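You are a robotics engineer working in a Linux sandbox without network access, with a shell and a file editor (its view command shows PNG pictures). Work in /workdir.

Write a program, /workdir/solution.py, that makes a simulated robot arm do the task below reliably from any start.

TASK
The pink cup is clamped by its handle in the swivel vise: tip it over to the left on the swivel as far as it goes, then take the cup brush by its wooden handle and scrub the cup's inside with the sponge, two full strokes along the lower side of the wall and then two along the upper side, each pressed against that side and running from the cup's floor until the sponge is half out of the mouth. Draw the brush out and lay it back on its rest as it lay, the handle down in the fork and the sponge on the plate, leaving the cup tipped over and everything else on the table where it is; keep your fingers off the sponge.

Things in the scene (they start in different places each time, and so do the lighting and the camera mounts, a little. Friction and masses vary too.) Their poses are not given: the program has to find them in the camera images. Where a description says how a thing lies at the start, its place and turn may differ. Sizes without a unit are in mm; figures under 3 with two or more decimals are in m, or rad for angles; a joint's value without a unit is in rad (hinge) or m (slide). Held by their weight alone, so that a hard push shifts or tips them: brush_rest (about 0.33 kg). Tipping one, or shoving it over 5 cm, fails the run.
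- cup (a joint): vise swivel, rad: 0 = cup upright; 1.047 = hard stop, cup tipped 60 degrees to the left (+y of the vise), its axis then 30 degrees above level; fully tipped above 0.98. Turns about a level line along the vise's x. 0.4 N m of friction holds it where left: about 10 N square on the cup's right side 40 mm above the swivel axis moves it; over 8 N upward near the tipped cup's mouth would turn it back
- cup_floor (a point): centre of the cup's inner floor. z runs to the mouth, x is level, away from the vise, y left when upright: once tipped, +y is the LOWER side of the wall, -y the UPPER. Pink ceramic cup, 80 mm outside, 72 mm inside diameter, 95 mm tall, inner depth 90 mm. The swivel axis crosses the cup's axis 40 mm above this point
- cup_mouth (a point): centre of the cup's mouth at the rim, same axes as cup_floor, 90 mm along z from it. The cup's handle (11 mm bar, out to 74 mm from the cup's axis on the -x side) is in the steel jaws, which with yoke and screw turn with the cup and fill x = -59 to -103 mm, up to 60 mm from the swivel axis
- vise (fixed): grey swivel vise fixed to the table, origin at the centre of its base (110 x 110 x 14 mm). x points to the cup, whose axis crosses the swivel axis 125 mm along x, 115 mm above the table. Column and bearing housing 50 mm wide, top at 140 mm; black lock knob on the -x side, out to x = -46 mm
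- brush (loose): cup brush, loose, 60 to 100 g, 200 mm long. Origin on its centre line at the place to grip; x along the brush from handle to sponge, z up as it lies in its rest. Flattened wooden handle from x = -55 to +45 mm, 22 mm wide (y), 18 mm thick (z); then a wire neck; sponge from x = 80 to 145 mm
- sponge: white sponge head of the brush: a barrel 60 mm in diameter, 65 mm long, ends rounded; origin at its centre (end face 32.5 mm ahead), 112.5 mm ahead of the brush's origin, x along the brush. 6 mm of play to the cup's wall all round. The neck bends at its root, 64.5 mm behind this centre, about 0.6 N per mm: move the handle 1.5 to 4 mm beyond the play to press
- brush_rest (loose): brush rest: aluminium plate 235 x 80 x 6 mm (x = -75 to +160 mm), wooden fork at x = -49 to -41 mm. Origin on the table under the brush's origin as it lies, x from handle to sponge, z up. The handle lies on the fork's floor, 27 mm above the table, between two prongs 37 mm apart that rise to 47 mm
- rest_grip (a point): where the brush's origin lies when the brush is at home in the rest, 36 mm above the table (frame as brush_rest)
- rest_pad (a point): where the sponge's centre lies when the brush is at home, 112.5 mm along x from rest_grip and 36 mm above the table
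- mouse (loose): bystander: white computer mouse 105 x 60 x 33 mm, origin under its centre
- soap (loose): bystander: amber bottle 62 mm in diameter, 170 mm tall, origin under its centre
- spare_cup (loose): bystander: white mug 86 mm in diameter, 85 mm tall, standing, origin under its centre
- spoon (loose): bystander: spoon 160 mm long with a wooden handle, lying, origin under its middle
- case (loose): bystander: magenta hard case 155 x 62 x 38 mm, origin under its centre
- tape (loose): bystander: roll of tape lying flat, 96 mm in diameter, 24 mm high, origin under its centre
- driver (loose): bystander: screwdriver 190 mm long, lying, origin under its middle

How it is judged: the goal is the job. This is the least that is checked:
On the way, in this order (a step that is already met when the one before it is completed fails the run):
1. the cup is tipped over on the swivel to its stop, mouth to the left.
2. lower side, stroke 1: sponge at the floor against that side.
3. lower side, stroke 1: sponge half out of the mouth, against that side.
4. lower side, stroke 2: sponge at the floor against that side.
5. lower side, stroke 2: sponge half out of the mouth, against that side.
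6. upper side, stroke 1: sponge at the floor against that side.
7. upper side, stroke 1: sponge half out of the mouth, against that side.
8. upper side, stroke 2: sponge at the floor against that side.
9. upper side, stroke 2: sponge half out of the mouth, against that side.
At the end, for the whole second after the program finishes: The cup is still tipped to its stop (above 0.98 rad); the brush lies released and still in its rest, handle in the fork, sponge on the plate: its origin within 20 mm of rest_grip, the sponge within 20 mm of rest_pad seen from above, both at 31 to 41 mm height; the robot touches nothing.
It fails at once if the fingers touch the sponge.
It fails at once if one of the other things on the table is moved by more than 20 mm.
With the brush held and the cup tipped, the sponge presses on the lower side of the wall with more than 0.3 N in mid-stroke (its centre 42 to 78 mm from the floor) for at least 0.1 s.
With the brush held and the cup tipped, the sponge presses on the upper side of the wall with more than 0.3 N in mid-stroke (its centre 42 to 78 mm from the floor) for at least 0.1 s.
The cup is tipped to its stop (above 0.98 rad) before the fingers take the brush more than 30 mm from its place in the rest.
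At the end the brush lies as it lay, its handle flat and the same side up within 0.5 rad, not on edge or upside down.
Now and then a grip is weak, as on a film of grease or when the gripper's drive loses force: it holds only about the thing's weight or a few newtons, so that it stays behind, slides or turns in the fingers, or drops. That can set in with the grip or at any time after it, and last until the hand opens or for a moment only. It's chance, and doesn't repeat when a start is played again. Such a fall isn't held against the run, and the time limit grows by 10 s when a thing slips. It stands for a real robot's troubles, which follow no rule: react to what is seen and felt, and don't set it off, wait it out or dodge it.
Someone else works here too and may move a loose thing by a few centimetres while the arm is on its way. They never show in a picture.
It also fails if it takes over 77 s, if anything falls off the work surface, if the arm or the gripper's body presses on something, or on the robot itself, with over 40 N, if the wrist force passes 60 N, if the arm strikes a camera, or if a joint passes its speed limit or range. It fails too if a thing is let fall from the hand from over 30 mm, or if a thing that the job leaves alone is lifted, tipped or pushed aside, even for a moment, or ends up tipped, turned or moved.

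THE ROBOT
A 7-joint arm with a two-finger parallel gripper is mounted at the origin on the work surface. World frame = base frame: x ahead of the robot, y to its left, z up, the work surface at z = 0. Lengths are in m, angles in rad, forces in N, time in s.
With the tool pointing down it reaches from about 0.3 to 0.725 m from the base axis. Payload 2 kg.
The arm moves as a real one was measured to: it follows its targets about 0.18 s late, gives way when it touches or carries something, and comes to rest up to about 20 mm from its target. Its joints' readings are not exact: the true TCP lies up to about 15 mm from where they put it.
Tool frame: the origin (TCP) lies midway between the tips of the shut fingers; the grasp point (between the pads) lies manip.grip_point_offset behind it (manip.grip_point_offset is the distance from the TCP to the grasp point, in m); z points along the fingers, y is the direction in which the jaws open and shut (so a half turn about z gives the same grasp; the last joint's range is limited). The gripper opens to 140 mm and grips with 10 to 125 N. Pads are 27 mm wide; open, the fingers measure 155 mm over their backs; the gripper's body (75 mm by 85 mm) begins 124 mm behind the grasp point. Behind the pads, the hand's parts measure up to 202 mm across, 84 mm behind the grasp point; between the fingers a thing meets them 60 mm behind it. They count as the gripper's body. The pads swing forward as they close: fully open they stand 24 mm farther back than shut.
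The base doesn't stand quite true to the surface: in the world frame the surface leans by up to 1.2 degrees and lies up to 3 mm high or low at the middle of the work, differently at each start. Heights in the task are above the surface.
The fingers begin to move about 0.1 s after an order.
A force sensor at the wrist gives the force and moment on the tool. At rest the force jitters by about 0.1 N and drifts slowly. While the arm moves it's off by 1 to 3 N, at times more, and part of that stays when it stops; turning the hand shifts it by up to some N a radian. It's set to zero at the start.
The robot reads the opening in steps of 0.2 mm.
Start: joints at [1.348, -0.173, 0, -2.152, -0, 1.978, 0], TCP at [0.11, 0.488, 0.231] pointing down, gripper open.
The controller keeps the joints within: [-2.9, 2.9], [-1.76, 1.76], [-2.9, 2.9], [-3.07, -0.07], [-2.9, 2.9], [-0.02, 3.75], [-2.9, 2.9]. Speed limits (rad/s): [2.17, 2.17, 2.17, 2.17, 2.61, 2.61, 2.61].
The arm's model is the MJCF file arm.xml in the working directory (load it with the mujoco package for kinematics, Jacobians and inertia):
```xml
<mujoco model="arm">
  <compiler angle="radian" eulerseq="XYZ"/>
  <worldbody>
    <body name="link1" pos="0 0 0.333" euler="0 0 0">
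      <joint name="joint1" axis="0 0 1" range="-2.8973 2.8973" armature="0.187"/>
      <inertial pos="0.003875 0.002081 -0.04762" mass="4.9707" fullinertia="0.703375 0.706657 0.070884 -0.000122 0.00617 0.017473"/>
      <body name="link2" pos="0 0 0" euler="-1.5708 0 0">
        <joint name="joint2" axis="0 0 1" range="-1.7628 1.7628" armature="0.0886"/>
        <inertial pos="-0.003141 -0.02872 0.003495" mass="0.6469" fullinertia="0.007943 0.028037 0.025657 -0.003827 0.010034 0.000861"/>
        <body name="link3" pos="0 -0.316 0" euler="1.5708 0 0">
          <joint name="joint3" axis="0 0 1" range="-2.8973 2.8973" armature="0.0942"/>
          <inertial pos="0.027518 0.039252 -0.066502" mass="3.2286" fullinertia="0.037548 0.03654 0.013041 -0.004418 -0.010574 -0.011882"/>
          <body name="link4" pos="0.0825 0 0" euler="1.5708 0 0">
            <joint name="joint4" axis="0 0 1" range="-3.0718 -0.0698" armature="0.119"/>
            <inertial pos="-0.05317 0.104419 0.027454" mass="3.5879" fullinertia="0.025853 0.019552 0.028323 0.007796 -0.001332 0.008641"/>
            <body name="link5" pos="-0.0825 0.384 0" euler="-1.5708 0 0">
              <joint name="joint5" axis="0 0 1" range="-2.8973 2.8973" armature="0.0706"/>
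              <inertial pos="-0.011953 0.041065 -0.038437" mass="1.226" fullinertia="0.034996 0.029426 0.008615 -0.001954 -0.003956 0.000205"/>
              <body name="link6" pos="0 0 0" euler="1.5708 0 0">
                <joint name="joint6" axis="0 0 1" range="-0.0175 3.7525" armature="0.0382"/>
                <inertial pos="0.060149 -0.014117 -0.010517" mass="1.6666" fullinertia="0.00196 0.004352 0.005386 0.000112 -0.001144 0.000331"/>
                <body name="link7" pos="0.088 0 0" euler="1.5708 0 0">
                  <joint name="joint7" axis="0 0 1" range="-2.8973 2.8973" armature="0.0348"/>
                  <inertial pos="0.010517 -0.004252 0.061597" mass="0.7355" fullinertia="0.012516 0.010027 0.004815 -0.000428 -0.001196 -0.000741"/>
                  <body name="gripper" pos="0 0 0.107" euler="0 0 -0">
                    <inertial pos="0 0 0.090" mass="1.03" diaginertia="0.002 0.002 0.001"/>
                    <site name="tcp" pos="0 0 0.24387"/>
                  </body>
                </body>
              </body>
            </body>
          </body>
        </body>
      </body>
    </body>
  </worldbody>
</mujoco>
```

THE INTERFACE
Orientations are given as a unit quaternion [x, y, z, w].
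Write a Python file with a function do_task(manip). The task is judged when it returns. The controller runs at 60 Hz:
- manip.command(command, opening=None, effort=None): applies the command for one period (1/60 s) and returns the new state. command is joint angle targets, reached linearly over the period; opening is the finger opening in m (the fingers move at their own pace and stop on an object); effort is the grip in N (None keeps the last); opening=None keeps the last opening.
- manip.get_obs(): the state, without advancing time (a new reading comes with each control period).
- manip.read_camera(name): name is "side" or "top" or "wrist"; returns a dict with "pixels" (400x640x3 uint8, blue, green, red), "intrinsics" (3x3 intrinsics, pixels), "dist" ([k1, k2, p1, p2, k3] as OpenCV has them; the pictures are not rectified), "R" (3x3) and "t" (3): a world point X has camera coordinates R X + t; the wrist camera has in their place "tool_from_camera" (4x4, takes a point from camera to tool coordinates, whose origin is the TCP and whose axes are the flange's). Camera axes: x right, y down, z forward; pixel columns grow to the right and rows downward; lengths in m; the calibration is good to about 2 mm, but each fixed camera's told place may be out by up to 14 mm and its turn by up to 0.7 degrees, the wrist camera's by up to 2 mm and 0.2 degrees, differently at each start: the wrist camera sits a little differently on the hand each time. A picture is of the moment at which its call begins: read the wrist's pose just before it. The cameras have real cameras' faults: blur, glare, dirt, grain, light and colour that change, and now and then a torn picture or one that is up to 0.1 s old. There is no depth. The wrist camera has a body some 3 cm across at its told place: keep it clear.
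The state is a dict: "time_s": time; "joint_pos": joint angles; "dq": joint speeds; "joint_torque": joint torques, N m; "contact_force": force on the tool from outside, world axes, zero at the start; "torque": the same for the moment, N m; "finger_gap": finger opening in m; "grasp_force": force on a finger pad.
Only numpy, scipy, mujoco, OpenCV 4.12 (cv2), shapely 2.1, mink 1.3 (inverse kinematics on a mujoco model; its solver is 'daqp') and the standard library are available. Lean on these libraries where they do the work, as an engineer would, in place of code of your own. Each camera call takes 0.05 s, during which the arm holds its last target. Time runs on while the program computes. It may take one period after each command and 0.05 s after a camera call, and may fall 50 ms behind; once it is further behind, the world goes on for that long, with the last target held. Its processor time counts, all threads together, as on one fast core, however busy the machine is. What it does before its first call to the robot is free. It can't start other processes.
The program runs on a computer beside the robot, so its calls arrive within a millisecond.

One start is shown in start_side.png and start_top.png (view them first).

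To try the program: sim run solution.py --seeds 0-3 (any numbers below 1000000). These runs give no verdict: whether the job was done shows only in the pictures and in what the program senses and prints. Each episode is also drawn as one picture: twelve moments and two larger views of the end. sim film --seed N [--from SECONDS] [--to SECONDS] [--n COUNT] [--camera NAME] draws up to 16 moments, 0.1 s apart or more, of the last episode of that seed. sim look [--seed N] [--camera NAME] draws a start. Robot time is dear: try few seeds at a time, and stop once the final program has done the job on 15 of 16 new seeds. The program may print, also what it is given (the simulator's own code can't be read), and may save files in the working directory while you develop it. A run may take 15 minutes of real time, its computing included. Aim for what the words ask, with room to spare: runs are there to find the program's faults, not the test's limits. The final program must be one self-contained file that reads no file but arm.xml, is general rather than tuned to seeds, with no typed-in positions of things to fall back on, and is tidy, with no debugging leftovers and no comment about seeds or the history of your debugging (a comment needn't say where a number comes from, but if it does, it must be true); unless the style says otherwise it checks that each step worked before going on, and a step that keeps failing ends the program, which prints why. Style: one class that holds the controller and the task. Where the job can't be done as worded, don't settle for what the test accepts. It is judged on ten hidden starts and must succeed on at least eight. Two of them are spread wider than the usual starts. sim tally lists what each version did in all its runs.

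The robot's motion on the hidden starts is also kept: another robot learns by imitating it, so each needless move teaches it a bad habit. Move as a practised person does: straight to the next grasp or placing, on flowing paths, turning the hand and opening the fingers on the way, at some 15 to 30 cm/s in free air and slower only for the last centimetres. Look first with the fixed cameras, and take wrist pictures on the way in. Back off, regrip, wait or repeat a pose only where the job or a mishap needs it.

```bash
cd /workdir; ls -la; sim --help; nproc
```

View /workdir/start_side.png

View /workdir/start_top.png

```text
total 764
drwxr-xr-x  3 agent agent   4096 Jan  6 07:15 .
drwxr-xr-x 23 root  root    4096 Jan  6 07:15 ..
-rw-r--r--  1 agent agent   2537 Jan  1  1970 arm.xml
drwxr-xr-x  2 agent agent   4096 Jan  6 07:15 pics
-rw-r--r--  1 agent agent 316142 Jan  1  1970 start_side.png
-rw-r--r--  1 agent agent 445840 Jan  1  1970 start_top.png
usage: sim [-h] {run,look,film,tally} ...

positional arguments:
  {run,look,film,tally}

options:
  -h, --help            show this help message and exit
4
```

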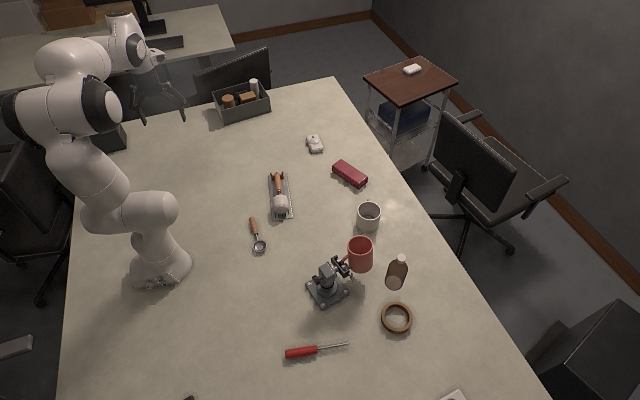

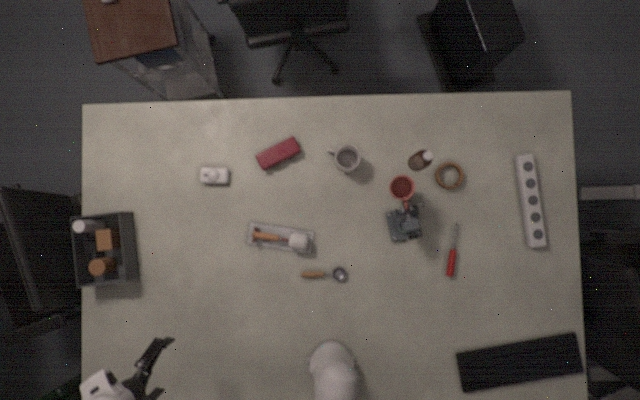

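```bash
cd /workdir; for c in run look film tally; do sim $c --help; done; ls pics; cat arm.xml | head -3; python3 -c "import cv2,mujoco,scipy;print(cv2.__version__,mujoco.__version__,scipy.__version__)"; python3 -c "import matplotlib"
```

```text
usage: sim run [-h] [--seeds SEEDS] [--film] program

positional arguments:
  program

options:
  -h, --help     show this help message and exit
  --seeds SEEDS
  --film
usage: sim look [-h] [--seed SEED] [--camera CAMERA]

options:
  -h, --help       show this help message and exit
  --seed SEED
  --camera CAMERA
usage: sim film [-h] [--seed SEED] [--from START] [--to STOP] [--n N]
                [--camera CAMERA]

options:
  -h, --help       show this help message and exit
  --seed SEED
  --from START
  --to STOP
  --n N
  --camera CAMERA
usage: sim tally [-h] [program]

positional arguments:
  program

options:
  -h, --help  show this help message and exit
<mujoco model="arm">
  <compiler angle="radian" eulerseq="XYZ"/>
  <worldbody>
4.12.0 3.10.0 1.16.1
Traceback (most recent call last):
  File "<string>", line 1, in <module>
    import matplotlib
ModuleNotFoundError: No module named 'matplotlib'
```

```bash
cd /workdir; mkdir -p dev data; cat > dev/cap.py <<'E'
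import pickle, os, time, numpy as np
def do_task(manip):
    o=manip.get_obs()
    d={'obs':o,'off':manip.grip_point_offset}
    for n in ['side','top','wrist','side','top']:
        d.setdefault(n,[]).append(manip.read_camera(n))
    k=len([f for f in os.listdir('data') if f.startswith('cap')])
    print(k,o,manip.grip_point_offset,[a for a in dir(manip) if not a.startswith('_')])
    for n in ['side','top','wrist']:
        print(n,{a:np.round(b,4).tolist() for a,b in d[n][0].items() if a!='pixels'})
    pickle.dump(d,open('data/cap_%d.pkl'%int(time.time()*1000),'wb'))
E
time sim run dev/cap.py --seeds 0-1; ls data pics
```

```text
seed 0: ran (1.55 s)
  peaks (forces smoothed over 0.04 s; joint_speed as a share of its limit): {'wrist_N': 0.04, 'joint_speed': 0.0}
  printed:
    1 {'time_s': 0.0, 'joint_pos': array([ 1.34798964e+00, -1.69058328e-01,  1.97579971e-05, -2.15197705e+00,
            1.35029486e-07,  1.97813344e+00,  1.94141302e-05]), 'dq': array([-7.56727790e-04,  5.00978793e-05, -6.25709876e-04, -2.04721622e-04,
            2.65543021e-04,  7.13122099e-04,  1.07436118e-04]), 'joint_torque': array([ -0.08553985, -26.73232337,  -0.26235418,  24.21268327,
             0.64451433,   2.60835279,   0.06794523]), 'contact_force': array([0., 0., 0.]), 'torque': array([-0.00201765, -0.00130509, -0.00303486]), 'grasp_force': 0.0, 'finger_gap': 0.140015} 0.0188 ['PlanningError', 'command', 'get_obs', 'grip_point_offset', 'read_camera']
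    side {'intrinsics': [[360.0944, 0.0, 323.3778], [0.0, 359.6389, 199.7389], [0.0, 0.0, 1.0]], 'dist': [-0.0562, 0.0644, 0.0006, 0.0008, -0.0208], 'R': [[0.9361, -0.3517, -0.0063], [-0.2687, -0.7035, -0.658], [0.227, 0.6176, -0.753]], 't': [-0.5431, 0.2272, 1.2192]}
    top {'intrinsics': [[359.5, 0.0, 327.5389], [0.0, 359.1111, 200.0], [0.0, 0.0, 1.0]], 'dist': [-0.0546, 0.0642, 0.0003, -0.0, -0.0207], 'R': [[-0.013, -0.9999, -0.0096], [-0.9977, 0.0137, -0.0669], [0.0671, 0.0087, -0.9977]], 't': [-0.0005, 0.5937, 1.2247]}
    wrist {'intrinsics': [[461.42, 0.0, 320.74], [0.0, 461.4, 205.12], [0.0, 0.0, 1.0]], 'dist': [0.0055, -0.0467, -0.0002, -0.0003, 0.0321], 'tool_from_camera': [[-0.0001, 0.9716, 0.2367, -0.0781], [-1.0, -0.0002, 0.0004, 0.0116], [0.0004, -0.2367, 0.9716, -0.2235], [0.0, 0.0, 0.0, 1.0]]}
seed 1: ran (1.55 s)
  peaks (forces smoothed over 0.04 s; joint_speed as a share of its limit): {'wrist_N': 0.1, 'joint_speed': 0.0}
  printed:
    0 {'time_s': 0.0, 'joint_pos': array([ 1.34800213e+00, -1.69001266e-01,  2.27307009e-06, -2.15197503e+00,
            3.49717223e-06,  1.97817696e+00, -4.98957163e-06]), 'dq': array([-0.00079606,  0.00057364,  0.00073455,  0.00090723,  0.00037891,
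            0.00061038,  0.00037101]), 'joint_torque': array([ -0.44271172, -26.27278894,  -0.66596487,  24.32121836,
             0.6511248 ,   2.65355447,   0.06912909]), 'contact_force': array([0., 0., 0.]), 'torque': array([ 0.00299483, -0.00685204,  0.00202725]), 'grasp_force': 0.0, 'finger_gap': 0.140015} 0.0188 ['PlanningError', 'command', 'get_obs', 'grip_point_offset', 'read_camera']
    side {'intrinsics': [[360.0944, 0.0, 323.3778], [0.0, 359.6389, 199.7389], [0.0, 0.0, 1.0]], 'dist': [-0.0562, 0.0644, 0.0006, 0.0008, -0.0208], 'R': [[0.9245, -0.3795, -0.0353], [-0.3144, -0.7069, -0.6336], [0.2155, 0.5968, -0.7729]], 't': [-0.5353, 0.2538, 1.2289]}
    top {'intrinsics': [[359.5, 0.0, 327.5389], [0.0, 359.1111, 200.0], [0.0, 0.0, 1.0]], 'dist': [-0.0546, 0.0642, 0.0003, -0.0, -0.0207], 'R': [[-0.0203, -0.9998, -0.0049], [-0.998, 0.0206, -0.0604], [0.0605, 0.0037, -0.9982]], 't': [0.0259, 0.5784, 1.2429]}
    wrist {'intrinsics': [[461.42, 0.0, 320.74], [0.0, 461.4, 205.12], [0.0, 0.0, 1.0]], 'dist': [0.0055, -0.0467, -0.0002, -0.0003, 0.0321], 'tool_from_camera': [[-0.0001, 0.9716, 0.2367, -0.0781], [-1.0, -0.0002, 0.0004, 0.0116], [0.0004, -0.2367, 0.9716, -0.2235], [0.0, 0.0, 0.0, 1.0]]}
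2 run
data:
cap_1799219778801.pkl
cap_1799219778968.pkl

pics:

real	0m5.901s
user	0m0.020s
sys	0m0.008s
```

```bash
cd /workdir; rm data/*; cat > dev/cap.py <<'E'
import pickle, os, time, numpy as np
def do_task(manip):
    d={'obs':manip.get_obs()}
    for n in ['side','top','wrist','side','top']:
        d.setdefault(n,[]).append(manip.read_camera(n))
    k=int(time.time()*1000)
    print(k)
    pickle.dump(d,open('data/cap_%d.pkl'%k,'wb'))
E
sim run dev/cap.py --seeds 0-15 > dev/cap.log; python3 - <<'E'
import re,os,pickle,cv2,numpy as np
t=open('dev/cap.log').read()
for s,k in re.findall(r'seed (\d+):.*?printed:\s+(\d+)',t,re.S):
    os.rename(f'data/cap_{k}.pkl',f'data/s{s}.pkl')
for n,(x0,y0,x1,y1) in {'top':(160,90,560,340),'side':(160,90,560,390)}.items():
    ims=[pickle.load(open(f'data/s{s}.pkl','rb'))[n][0]['pixels'][y0:y1,x0:x1] for s in range(16)]
    cv2.imwrite(f'pics/all_{n}.png',np.vstack([np.hstack(ims[i*4:i*4+4]) for i in range(4)]))
E
head -5 dev/cap.log; ls pics
```

View /workdir/pics/all_top.png

View /workdir/pics/all_side.png

```text
seed 0: ran (1.55 s)
  peaks (forces smoothed over 0.04 s; joint_speed as a share of its limit): {'wrist_N': 0.04, 'joint_speed': 0.0}
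  printed:
    1799219790510
seed 1: ran (1.55 s)
all_side.png
all_top.png
```

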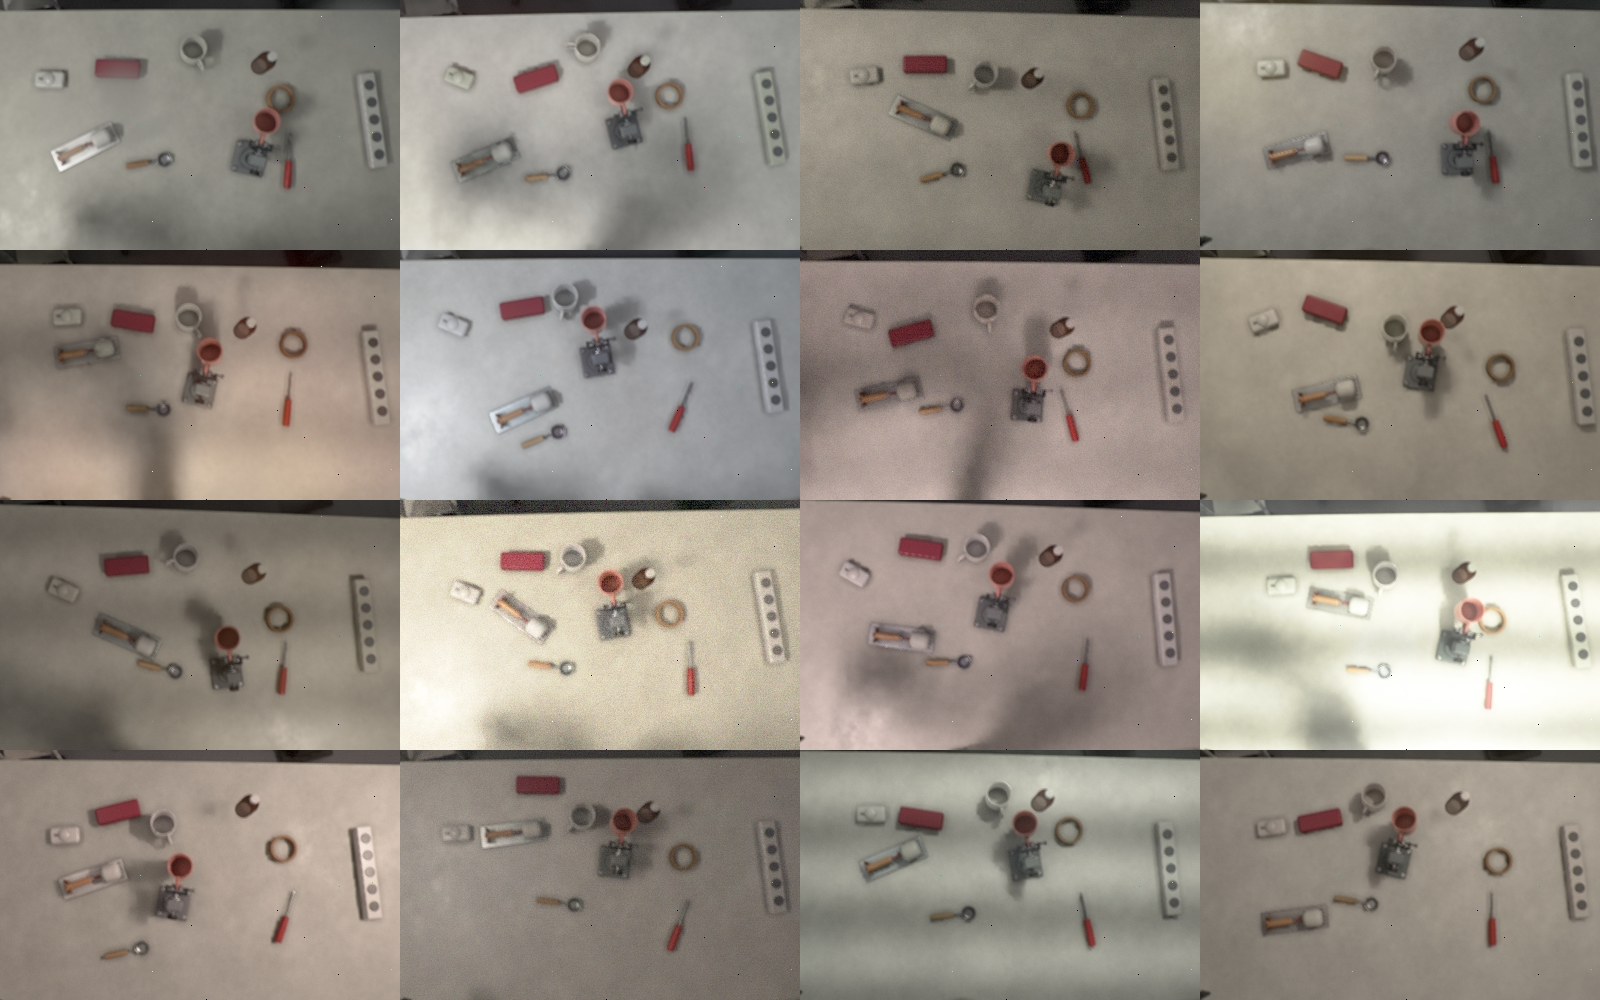

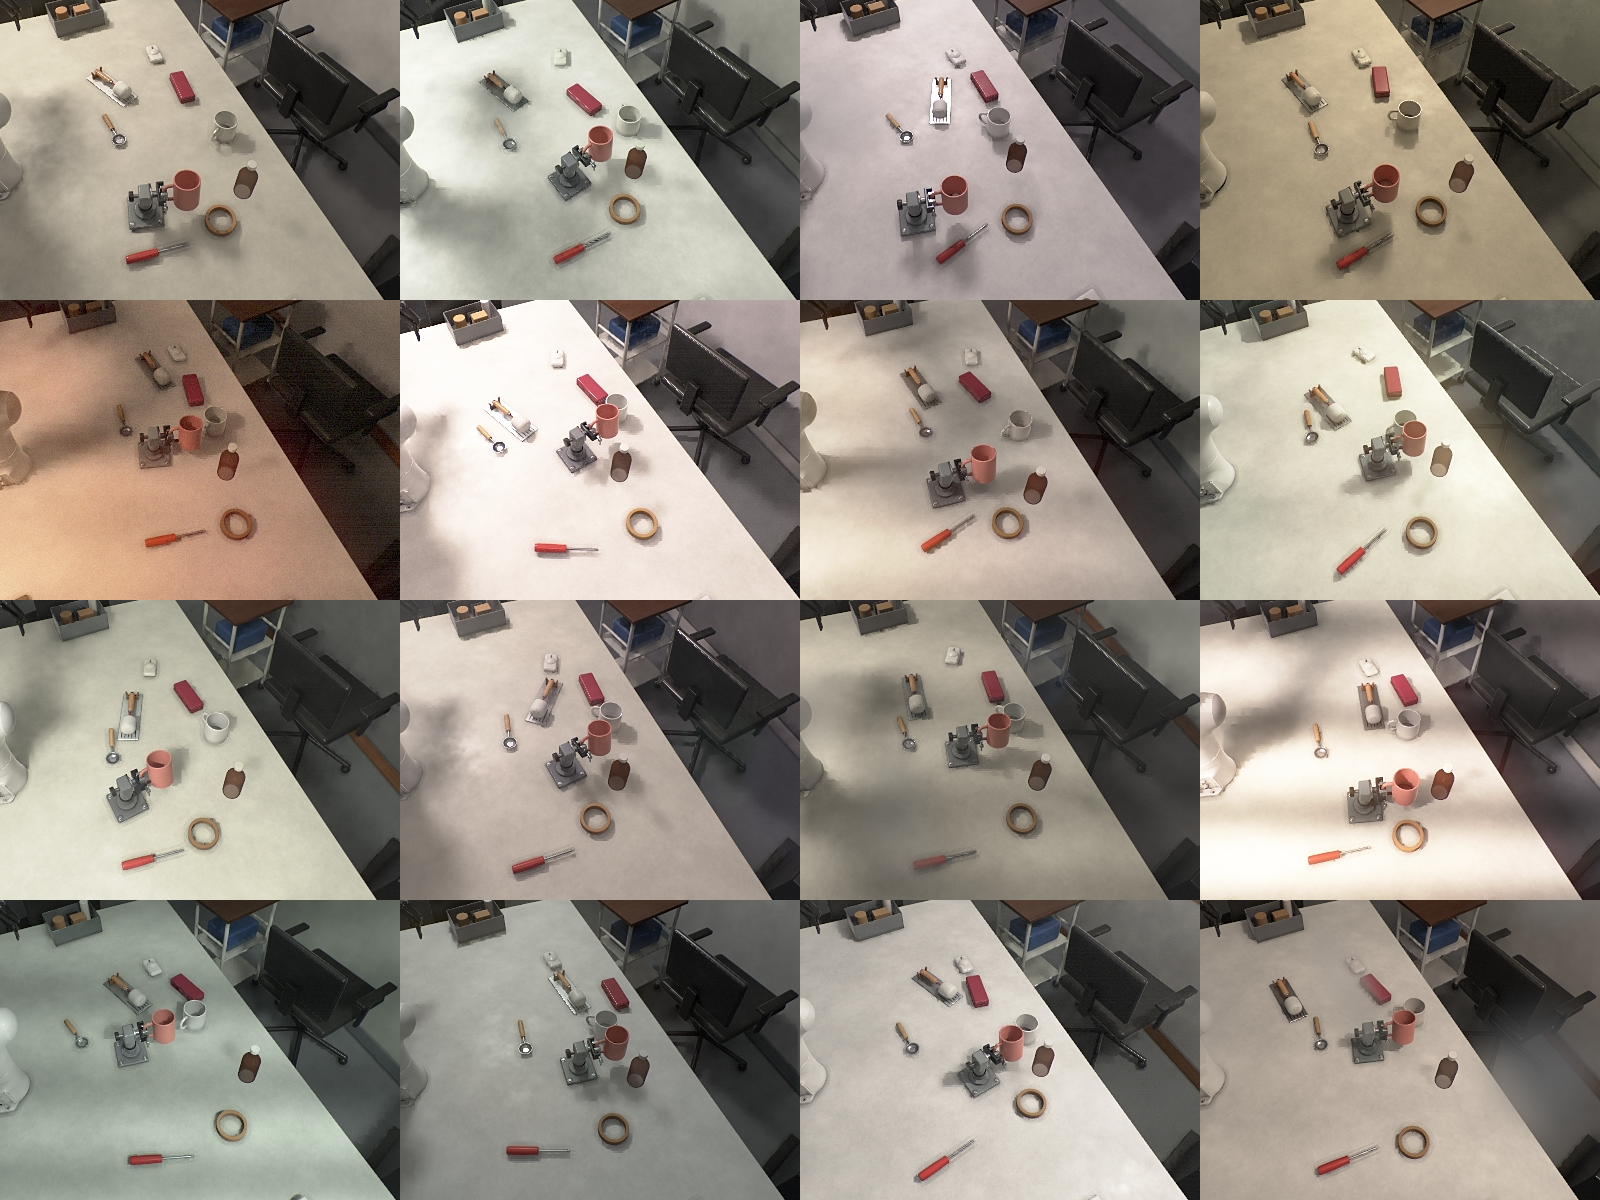

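```bash
cd /workdir; python3 - <<'E'
import pickle,cv2,numpy as np
L=lambda s,n:pickle.load(open(f'data/s{s}.pkl','rb'))[n][0]['pixels']
z=lambda im,x,y,w=100:cv2.resize(im[y-w//2:y+w//2,x-w//2:x+w//2],(500,500),interpolation=cv2.INTER_CUBIC)
a=np.hstack([z(L(0,'side'),325,290),z(L(0,'side'),272,175,80),z(L(0,'top'),415,230)])
b=np.hstack([z(L(8,'side'),305,280),z(L(8,'side'),290,200,80),z(L(3,'top'),258,240,90)])
cv2.imwrite('pics/z.png',np.vstack([a,b]))
cv2.imwrite('pics/w.png',np.hstack([L(0,'wrist'),L(1,'wrist')]))
E
sim look --seed 0; ls pics
```

View /workdir/pics/z.png

View /workdir/pics/w.png

```text
picture: /workdir/pics/look_1.png
all_side.png
all_top.png
look_1.png
w.png
z.png
```

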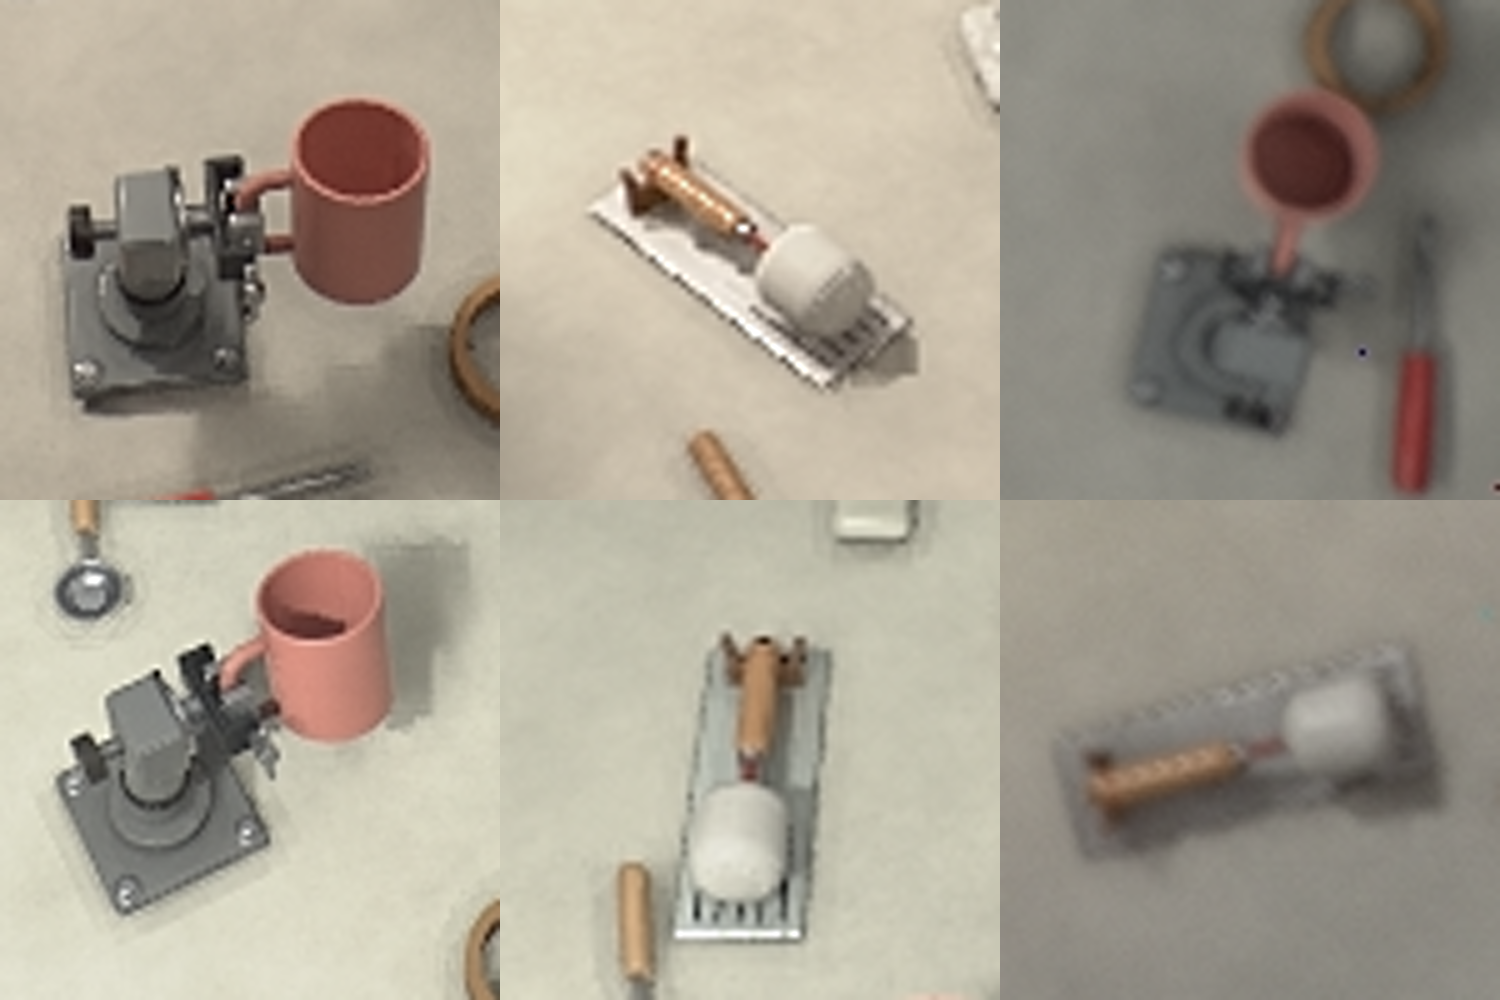

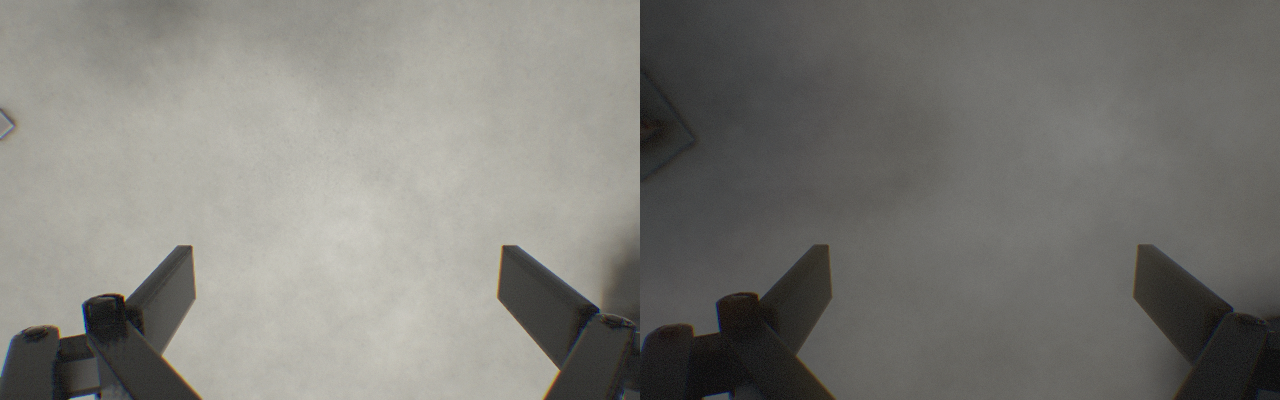

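```bash
cd /workdir; cat > dev/f.py <<'E'
import pickle,cv2,numpy as np
def feats(px):
    im=cv2.GaussianBlur(cv2.medianBlur(px,3),(0,0),0.7).astype(np.float32)
    L=np.log(im+8)
    small=cv2.resize(px,(160,100),interpolation=cv2.INTER_AREA)
    bg=np.log(cv2.resize(cv2.medianBlur(small,21),(640,400)).astype(np.float32)+8)
    D=L-bg
    return D[...,2]-D[...,1], D[...,1]-D[...,0], D[...,1]
if __name__=='__main__':
  for n,(x0,y0,x1,y1) in {'top':(160,90,560,340),'side':(160,90,560,390)}.items():
    ims=[]
    for s in range(16):
        r,y,l=feats(pickle.load(open(f'data/s{s}.pkl','rb'))[n][0]['pixels'])
        v=np.dstack([128+l*90,100+y*300,60+r*200]).clip(0,255).astype(np.uint8)
        ims.append(v[y0:y1,x0:x1])
        m=(r>0.15)[y0:y1,x0:x1].astype(np.uint8)
        k,lab,st,c=cv2.connectedComponentsWithStats(m)
        print(n,s,[(tuple(c[i].astype(int).tolist()),int(st[i,4]),*[round(float(np.median(f[y0:y1,x0:x1][lab==i])),2) for f in (r,y,l)]) for i in range(1,k) if st[i,4]>60 and c[i,1]>25 and c[i,0]<320 and n=='top'])
    cv2.imwrite(f'pics/all_{n}.png',np.vstack([np.hstack(ims[i*4:i*4+4]) for i in range(4)]))
E
python3 dev/f.py | grep top
```

View /workdir/pics/all_side.png

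View /workdir/pics/look_1.png

```text
top 0 [((265, 60), 92, 0.2, 0.08, -0.83), ((116, 67), 779, 0.3, -0.08, -0.51), ((288, 93), 86, 0.17, 0.16, -0.41), ((267, 119), 695, 0.35, 0.02, -0.48), ((136, 163), 85, 0.18, 0.15, -0.34), ((287, 174), 262, 0.54, -0.03, -0.63)]
top 1 [((236, 68), 229, 0.23, 0.09, -0.85), ((135, 78), 867, 0.65, -0.12, -0.94), ((220, 92), 597, 0.38, 0.04, -0.55), ((277, 93), 96, 0.17, 0.15, -0.39), ((288, 156), 249, 0.54, -0.01, -0.75), ((69, 165), 124, 0.19, 0.16, -0.51)]
top 2 [((124, 63), 835, 0.65, -0.14, -0.99), ((229, 79), 150, 0.18, 0.08, -0.85), ((282, 101), 90, 0.16, 0.19, -0.5), ((108, 110), 156, 0.22, 0.18, -0.39), ((260, 155), 607, 0.41, 0.05, -0.64), ((284, 170), 224, 0.55, -0.0, -1.02), ((130, 177), 62, 0.17, 0.21, -0.34)]
top 3 [((272, 47), 109, 0.23, 0.09, -0.88), ((120, 64), 840, 0.47, -0.02, -0.72), ((264, 124), 670, 0.37, 0.02, -0.47), ((80, 155), 165, 0.19, 0.15, -0.32), ((293, 169), 257, 0.56, -0.03, -0.92)]
top 4 [((132, 70), 845, 0.67, -0.16, -0.93), ((242, 79), 220, 0.19, 0.06, -0.63), ((293, 94), 266, 0.19, 0.15, -0.59), ((208, 102), 644, 0.38, 0.06, -0.56), ((69, 103), 149, 0.19, 0.19, -0.34), ((286, 162), 239, 0.49, 0.12, -0.71)]
top 5 [((121, 57), 842, 0.6, -0.11, -0.9), ((193, 69), 561, 0.38, 0.03, -0.6), ((276, 168), 255, 0.56, -0.02, -0.79), ((108, 166), 113, 0.19, 0.16, -0.32)]
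top 6 [((110, 82), 878, 0.69, -0.15, -0.99), ((260, 78), 201, 0.18, 0.06, -0.63), ((233, 119), 619, 0.43, 0.04, -0.71), ((70, 146), 175, 0.21, 0.19, -0.34), ((271, 177), 239, 0.58, -0.01, -0.77)]
top 7 [((124, 59), 843, 0.55, -0.1, -0.86), ((253, 64), 80, 0.2, 0.09, -0.86), ((231, 82), 627, 0.45, 0.06, -0.79), ((309, 115), 67, 0.17, 0.19, -0.61), ((110, 147), 155, 0.2, 0.16, -0.39), ((134, 169), 88, 0.2, 0.22, -0.38), ((299, 183), 265, 0.62, -0.02, -0.83)]
top 8 [((126, 65), 891, 0.68, -0.17, -0.9), ((255, 72), 101, 0.2, 0.13, -0.69), ((269, 118), 65, 0.16, 0.19, -0.56), ((287, 119), 81, 0.18, 0.21, -0.66), ((111, 130), 168, 0.22, 0.18, -0.39), ((226, 139), 579, 0.41, 0.13, -0.9), ((281, 180), 230, 0.44, 0.06, -0.73)]
top 9 [((122, 60), 869, 0.63, -0.19, -0.88), ((241, 78), 175, 0.2, 0.09, -0.77), ((210, 83), 538, 0.38, 0.03, -0.58), ((108, 106), 122, 0.18, 0.12, -0.29), ((139, 164), 73, 0.17, 0.13, -0.28), ((290, 181), 230, 0.48, -0.03, -0.65)]
top 10 [((120, 48), 869, 0.65, -0.18, -0.95), ((250, 56), 155, 0.17, 0.05, -0.66), ((201, 75), 574, 0.39, 0.02, -0.58), ((84, 135), 136, 0.19, 0.15, -0.3), ((283, 176), 241, 0.52, -0.02, -0.78)]
top 11 [((131, 59), 809, 0.46, -0.07, -0.78), ((120, 97), 68, 0.16, 0.14, -0.18), ((270, 111), 549, 0.26, -0.01, -0.47), ((288, 195), 150, 0.24, 0.03, -0.29)]
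top 12 [((246, 56), 171, 0.18, 0.08, -0.85), ((117, 62), 888, 0.67, -0.17, -0.87), ((291, 96), 102, 0.19, 0.15, -0.67), ((272, 100), 85, 0.18, 0.14, -0.53), ((179, 117), 575, 0.47, 0.03, -0.83), ((76, 133), 185, 0.22, 0.17, -0.26), ((281, 179), 256, 0.54, -0.01, -0.88), ((114, 204), 67, 0.17, 0.17, -0.31)]
top 13 [((137, 34), 809, 0.52, -0.12, -0.81), ((223, 72), 615, 0.35, 0.03, -0.58), ((97, 83), 80, 0.17, 0.12, -0.32), ((274, 187), 258, 0.5, -0.0, -0.63)]
top 14 [((120, 68), 854, 0.59, -0.11, -0.92), ((224, 73), 524, 0.33, 0.01, -0.84), ((77, 114), 165, 0.21, 0.18, -0.31), ((289, 182), 251, 0.55, -0.02, -0.87)]
top 15 [((203, 71), 581, 0.4, 0.06, -0.81), ((119, 70), 840, 0.62, -0.13, -0.93), ((291, 181), 240, 0.51, 0.03, -0.86), ((77, 172), 208, 0.22, 0.19, -0.41)]
```

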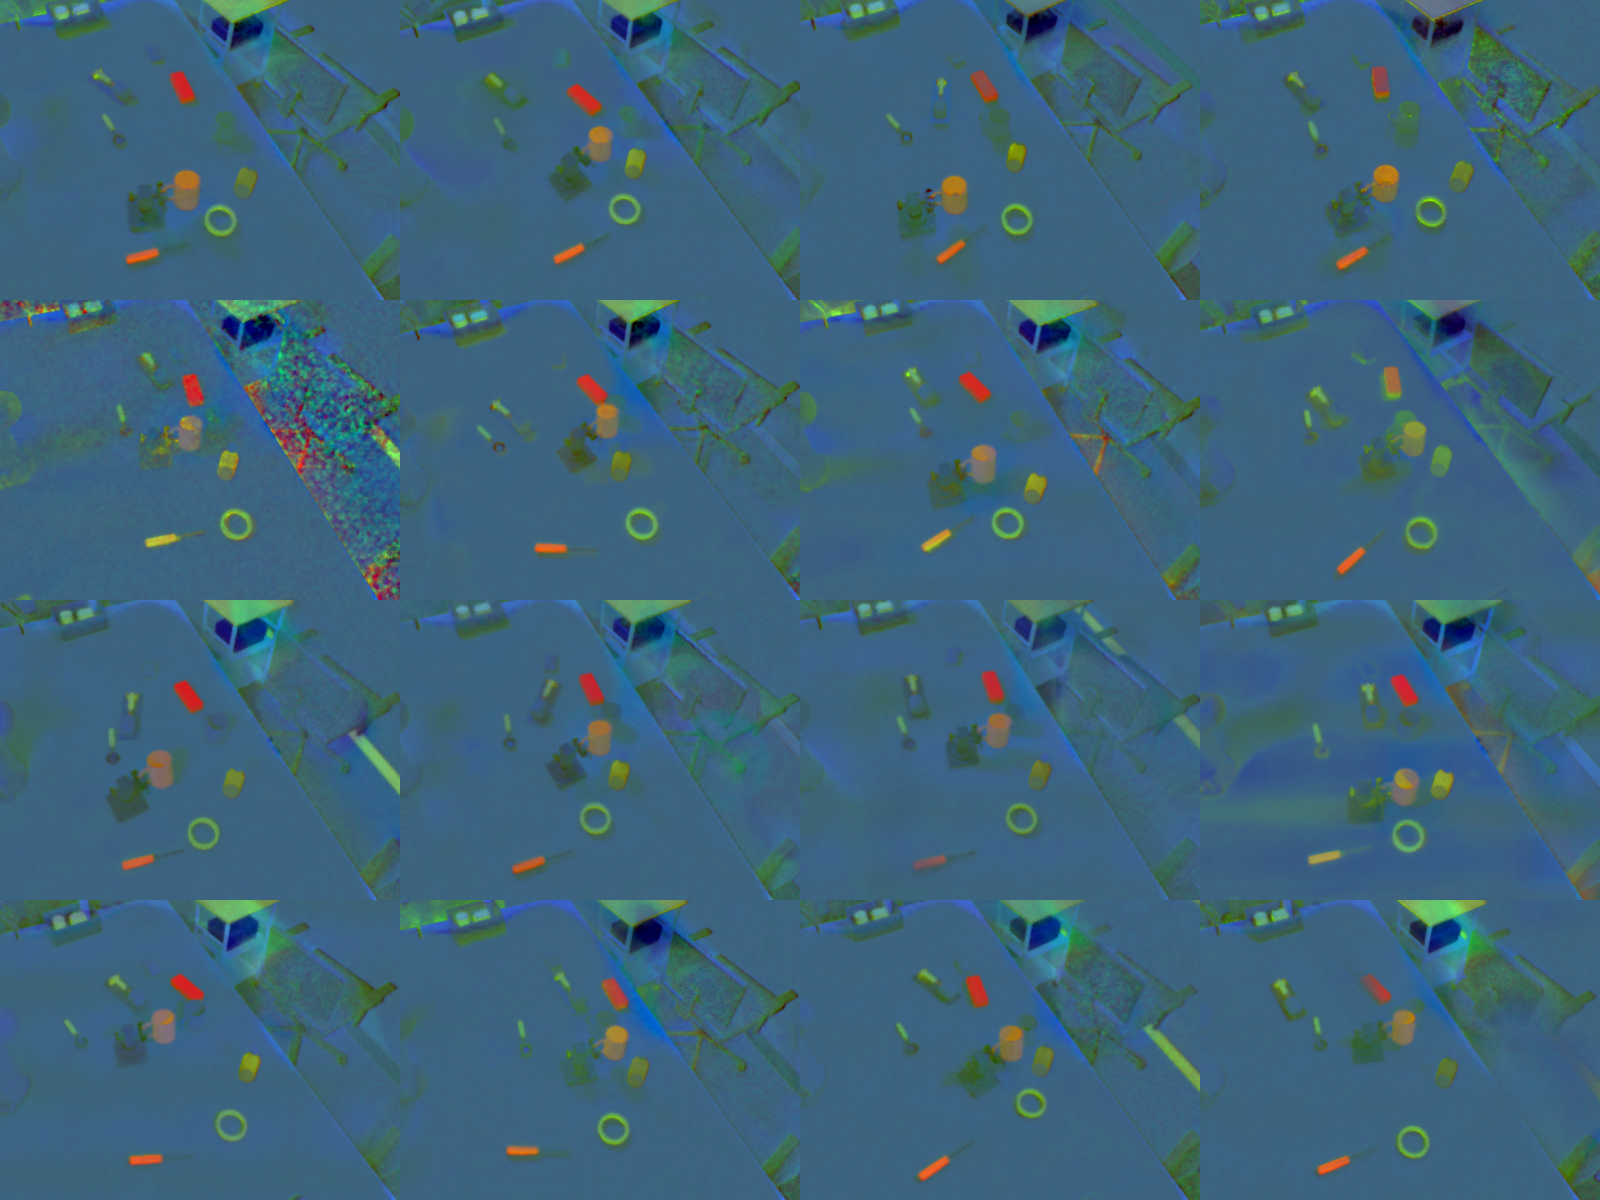

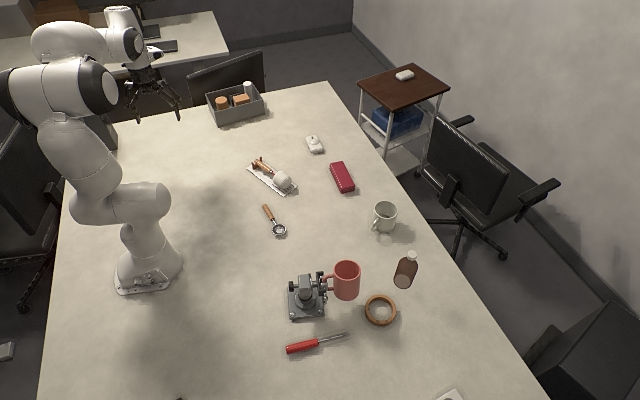

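```bash
cd /workdir; cat > dev/coarse0.py <<'E'
import pickle,cv2,numpy as np,time
def mkview(c,T=None):
    K=np.array(c['intrinsics']);px=cv2.undistort(c['pixels'],K,np.array(c['dist']))
    im=cv2.GaussianBlur(px,(0,0),0.8).astype(np.float32)
    small=cv2.resize(px,(160,100),interpolation=cv2.INTER_AREA)
    bg=cv2.resize(cv2.medianBlur(small,21),(640,400)).astype(np.float32)
    D=np.log((im+8)/(bg+8))
    r,y,l=D[...,2]-D[...,1], D[...,1]-D[...,0], D[...,1]
    ramp=lambda v,a,b:np.clip((v-a)/(b-a),0,1)
    F=dict(pink=ramp(r,.08,.22)*ramp(y/(np.abs(r)+.05),.75,.4)*ramp(y,-.14,-.05),wood=ramp(r,.03,.12)*ramp(y,.04,.12)*ramp(r,.55,.35),dark=ramp(l,-.1,-.6),light=ramp(l,-.5,0))
    return dict(K=K,R=np.array(c['R']),t=np.array(c['t']),F=F,px=px)
def proj(v,P):
    Q=P@(v['K']@v['R']).T+v['K']@v['t']; return Q[...,:2]/Q[...,2:]
def look(v,name,P):
    u=proj(v,P); return v['F'][name][np.clip(u[...,1]+.5,0,399).astype(int),np.clip(u[...,0]+.5,0,639).astype(int)]
def g(xs,ys,zs): return np.array(np.meshgrid(xs,ys,zs)).reshape(3,-1).T/1000
def ring(r,z,n=12,x=0): a=np.arange(n)*2*np.pi/n; return np.c_[x+r*np.cos(a),r*np.sin(a),z+0*a]/1000
CUP=[('pink',1,np.vstack([ring(33,160),ring(33,80)])),('pink',-1,ring(62,120)),('dark',1,g([-170,-125,-80],[-45,0,45],[14])),('dark',.5,g([-140,-110,-80],[0],[125])),('dark',-.5,g([-170,-125,-80],[-72,72],[0]))]
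BR=[('wood',1,g(np.linspace(-48,40,8),[-6,6],[40])),('wood',.5,g([-45],[-20,20],[25,38])),('wood',-1,np.vstack([g([-15,10,35],[-28,28],[36]),g([-75,70,90,110],[0],[36])])),('light',.7,g([95,112,130],[-17,0,17],[50]))]
def score(v,M,p):
    c,s=np.cos(p[:,2:]),np.sin(p[:,2:]);S=0
    for n,w,P in M:
        W=np.stack([p[:,:1]+c*P[:,0]-s*P[:,1],p[:,1:2]+s*P[:,0]+c*P[:,1],0*c+P[:,2]],-1)
        S=S+w*look(v,n,W).mean(1)
    return S
def find(v,M,z):
    X,Y=np.meshgrid(np.arange(.2,.85,.004),np.arange(-.55,.55,.004))
    m=cv2.GaussianBlur(look(v,M[0][0],np.dstack([X,Y,0*X+z])),(0,0),4)
    pk=np.argwhere((m==cv2.dilate(m,np.ones((7,7))))&(m>.15)); pk=pk[np.argsort(-m[pk[:,0],pk[:,1]])][:14]
    out=[]
    for i,j in pk:
        p=np.array([X[i,j],Y[i,j],0])
        for d,a in [(.012,np.arange(-np.pi,np.pi,.2)),(.006,[-.1,0,.1]),(.004,[-.06,0,.06]),(.002,[-.03,0,.03])]:
            P=p+np.array(np.meshgrid([-d,0,d],[-d,0,d],a)).reshape(3,-1).T
            S=score(v,M,P);p=P[S.argmax()]
        out.append((S.max(),p))
    out.sort(key=lambda a:-a[0]);return out
def both(vs,M,z):
    A,B=[find(v,M,z) for v in vs]
    pr=[(a[0]+b[0],a[1],b[1]) for a in A for b in B if np.linalg.norm(a[1][:2]-b[1][:2])<.05 and np.cos(a[1][2]-b[1][2])>.9]
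    pr.sort(key=lambda a:-a[0]);return pr
if __name__=='__main__':
  np.set_printoptions(precision=3,suppress=True)
  for s in range(16):
    d=pickle.load(open(f'data/s{s}.pkl','rb'));t=time.time()
    vs=[mkview(d[n][0]) for n in('top','side')]
    for M,z in((CUP,.12),(BR,.036)):
        pr=both(vs,M,z);sec=[round(p[0],2) for p in pr if np.linalg.norm(p[1][:2]-pr[0][1][:2])>.05][:1]
        print(s,round(pr[0][0],2),sec,pr[0][1],pr[0][2],end=' | ')
    print(round(time.time()-t,2))
E
OMP_NUM_THREADS=1 python3 dev/coarse0.py
```

```text
0 3.35 [np.float32(1.82)] [ 0.544 -0.328 -0.242] [ 0.534 -0.314 -0.082] | 0 2.86 [] [0.412 0.09  1.718] [0.388 0.088 1.758] | 0.07
1 4.03 [] [ 0.626 -0.158  0.228] [ 0.63  -0.19   0.228] | 1 3.27 [] [0.388 0.36  1.758] [0.396 0.336 1.828] | 0.07
2 3.63 [np.float32(2.29)] [ 0.448 -0.312 -0.142] [ 0.456 -0.306 -0.142] | 2 2.85 [] [0.354 0.134 2.198] [0.364 0.102 1.888] | 0.06
3 3.75 [np.float32(1.94)] [ 0.526 -0.306  0.058] [ 0.526 -0.302  0.058] | 3 3.17 [] [0.402 0.314 2.128] [0.406 0.304 1.858] | 0.06
4 3.31 [] [ 0.616 -0.114 -0.202] [ 0.6   -0.138 -0.212] | 4 2.86 [] [0.422 0.114 1.458] [0.416 0.092 1.618] | 0.08
5 3.73 [] [ 0.7   -0.094  0.158] [ 0.694 -0.086  0.198] | 5 3.13 [np.float32(2.6)] [0.384 0.204 1.658] [0.372 0.212 1.728] | 0.05
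6 3.51 [] [ 0.56  -0.226 -0.342] [ 0.58  -0.198 -0.042] | 6 2.95 [] [0.416 0.118 1.818] [0.428 0.114 1.728] | 0.06
7 3.61 [np.float32(2.67)] [ 0.672 -0.188  0.188] [ 0.66  -0.176 -0.002] | 
Traceback (most recent call last):
  File "/workdir/dev/coarse0.py", line 49, in <module>
    print(s,round(pr[0][0],2),sec,pr[0][1],pr[0][2],end=' | ')
                  ~~^^^
IndexError: list index out of range
```

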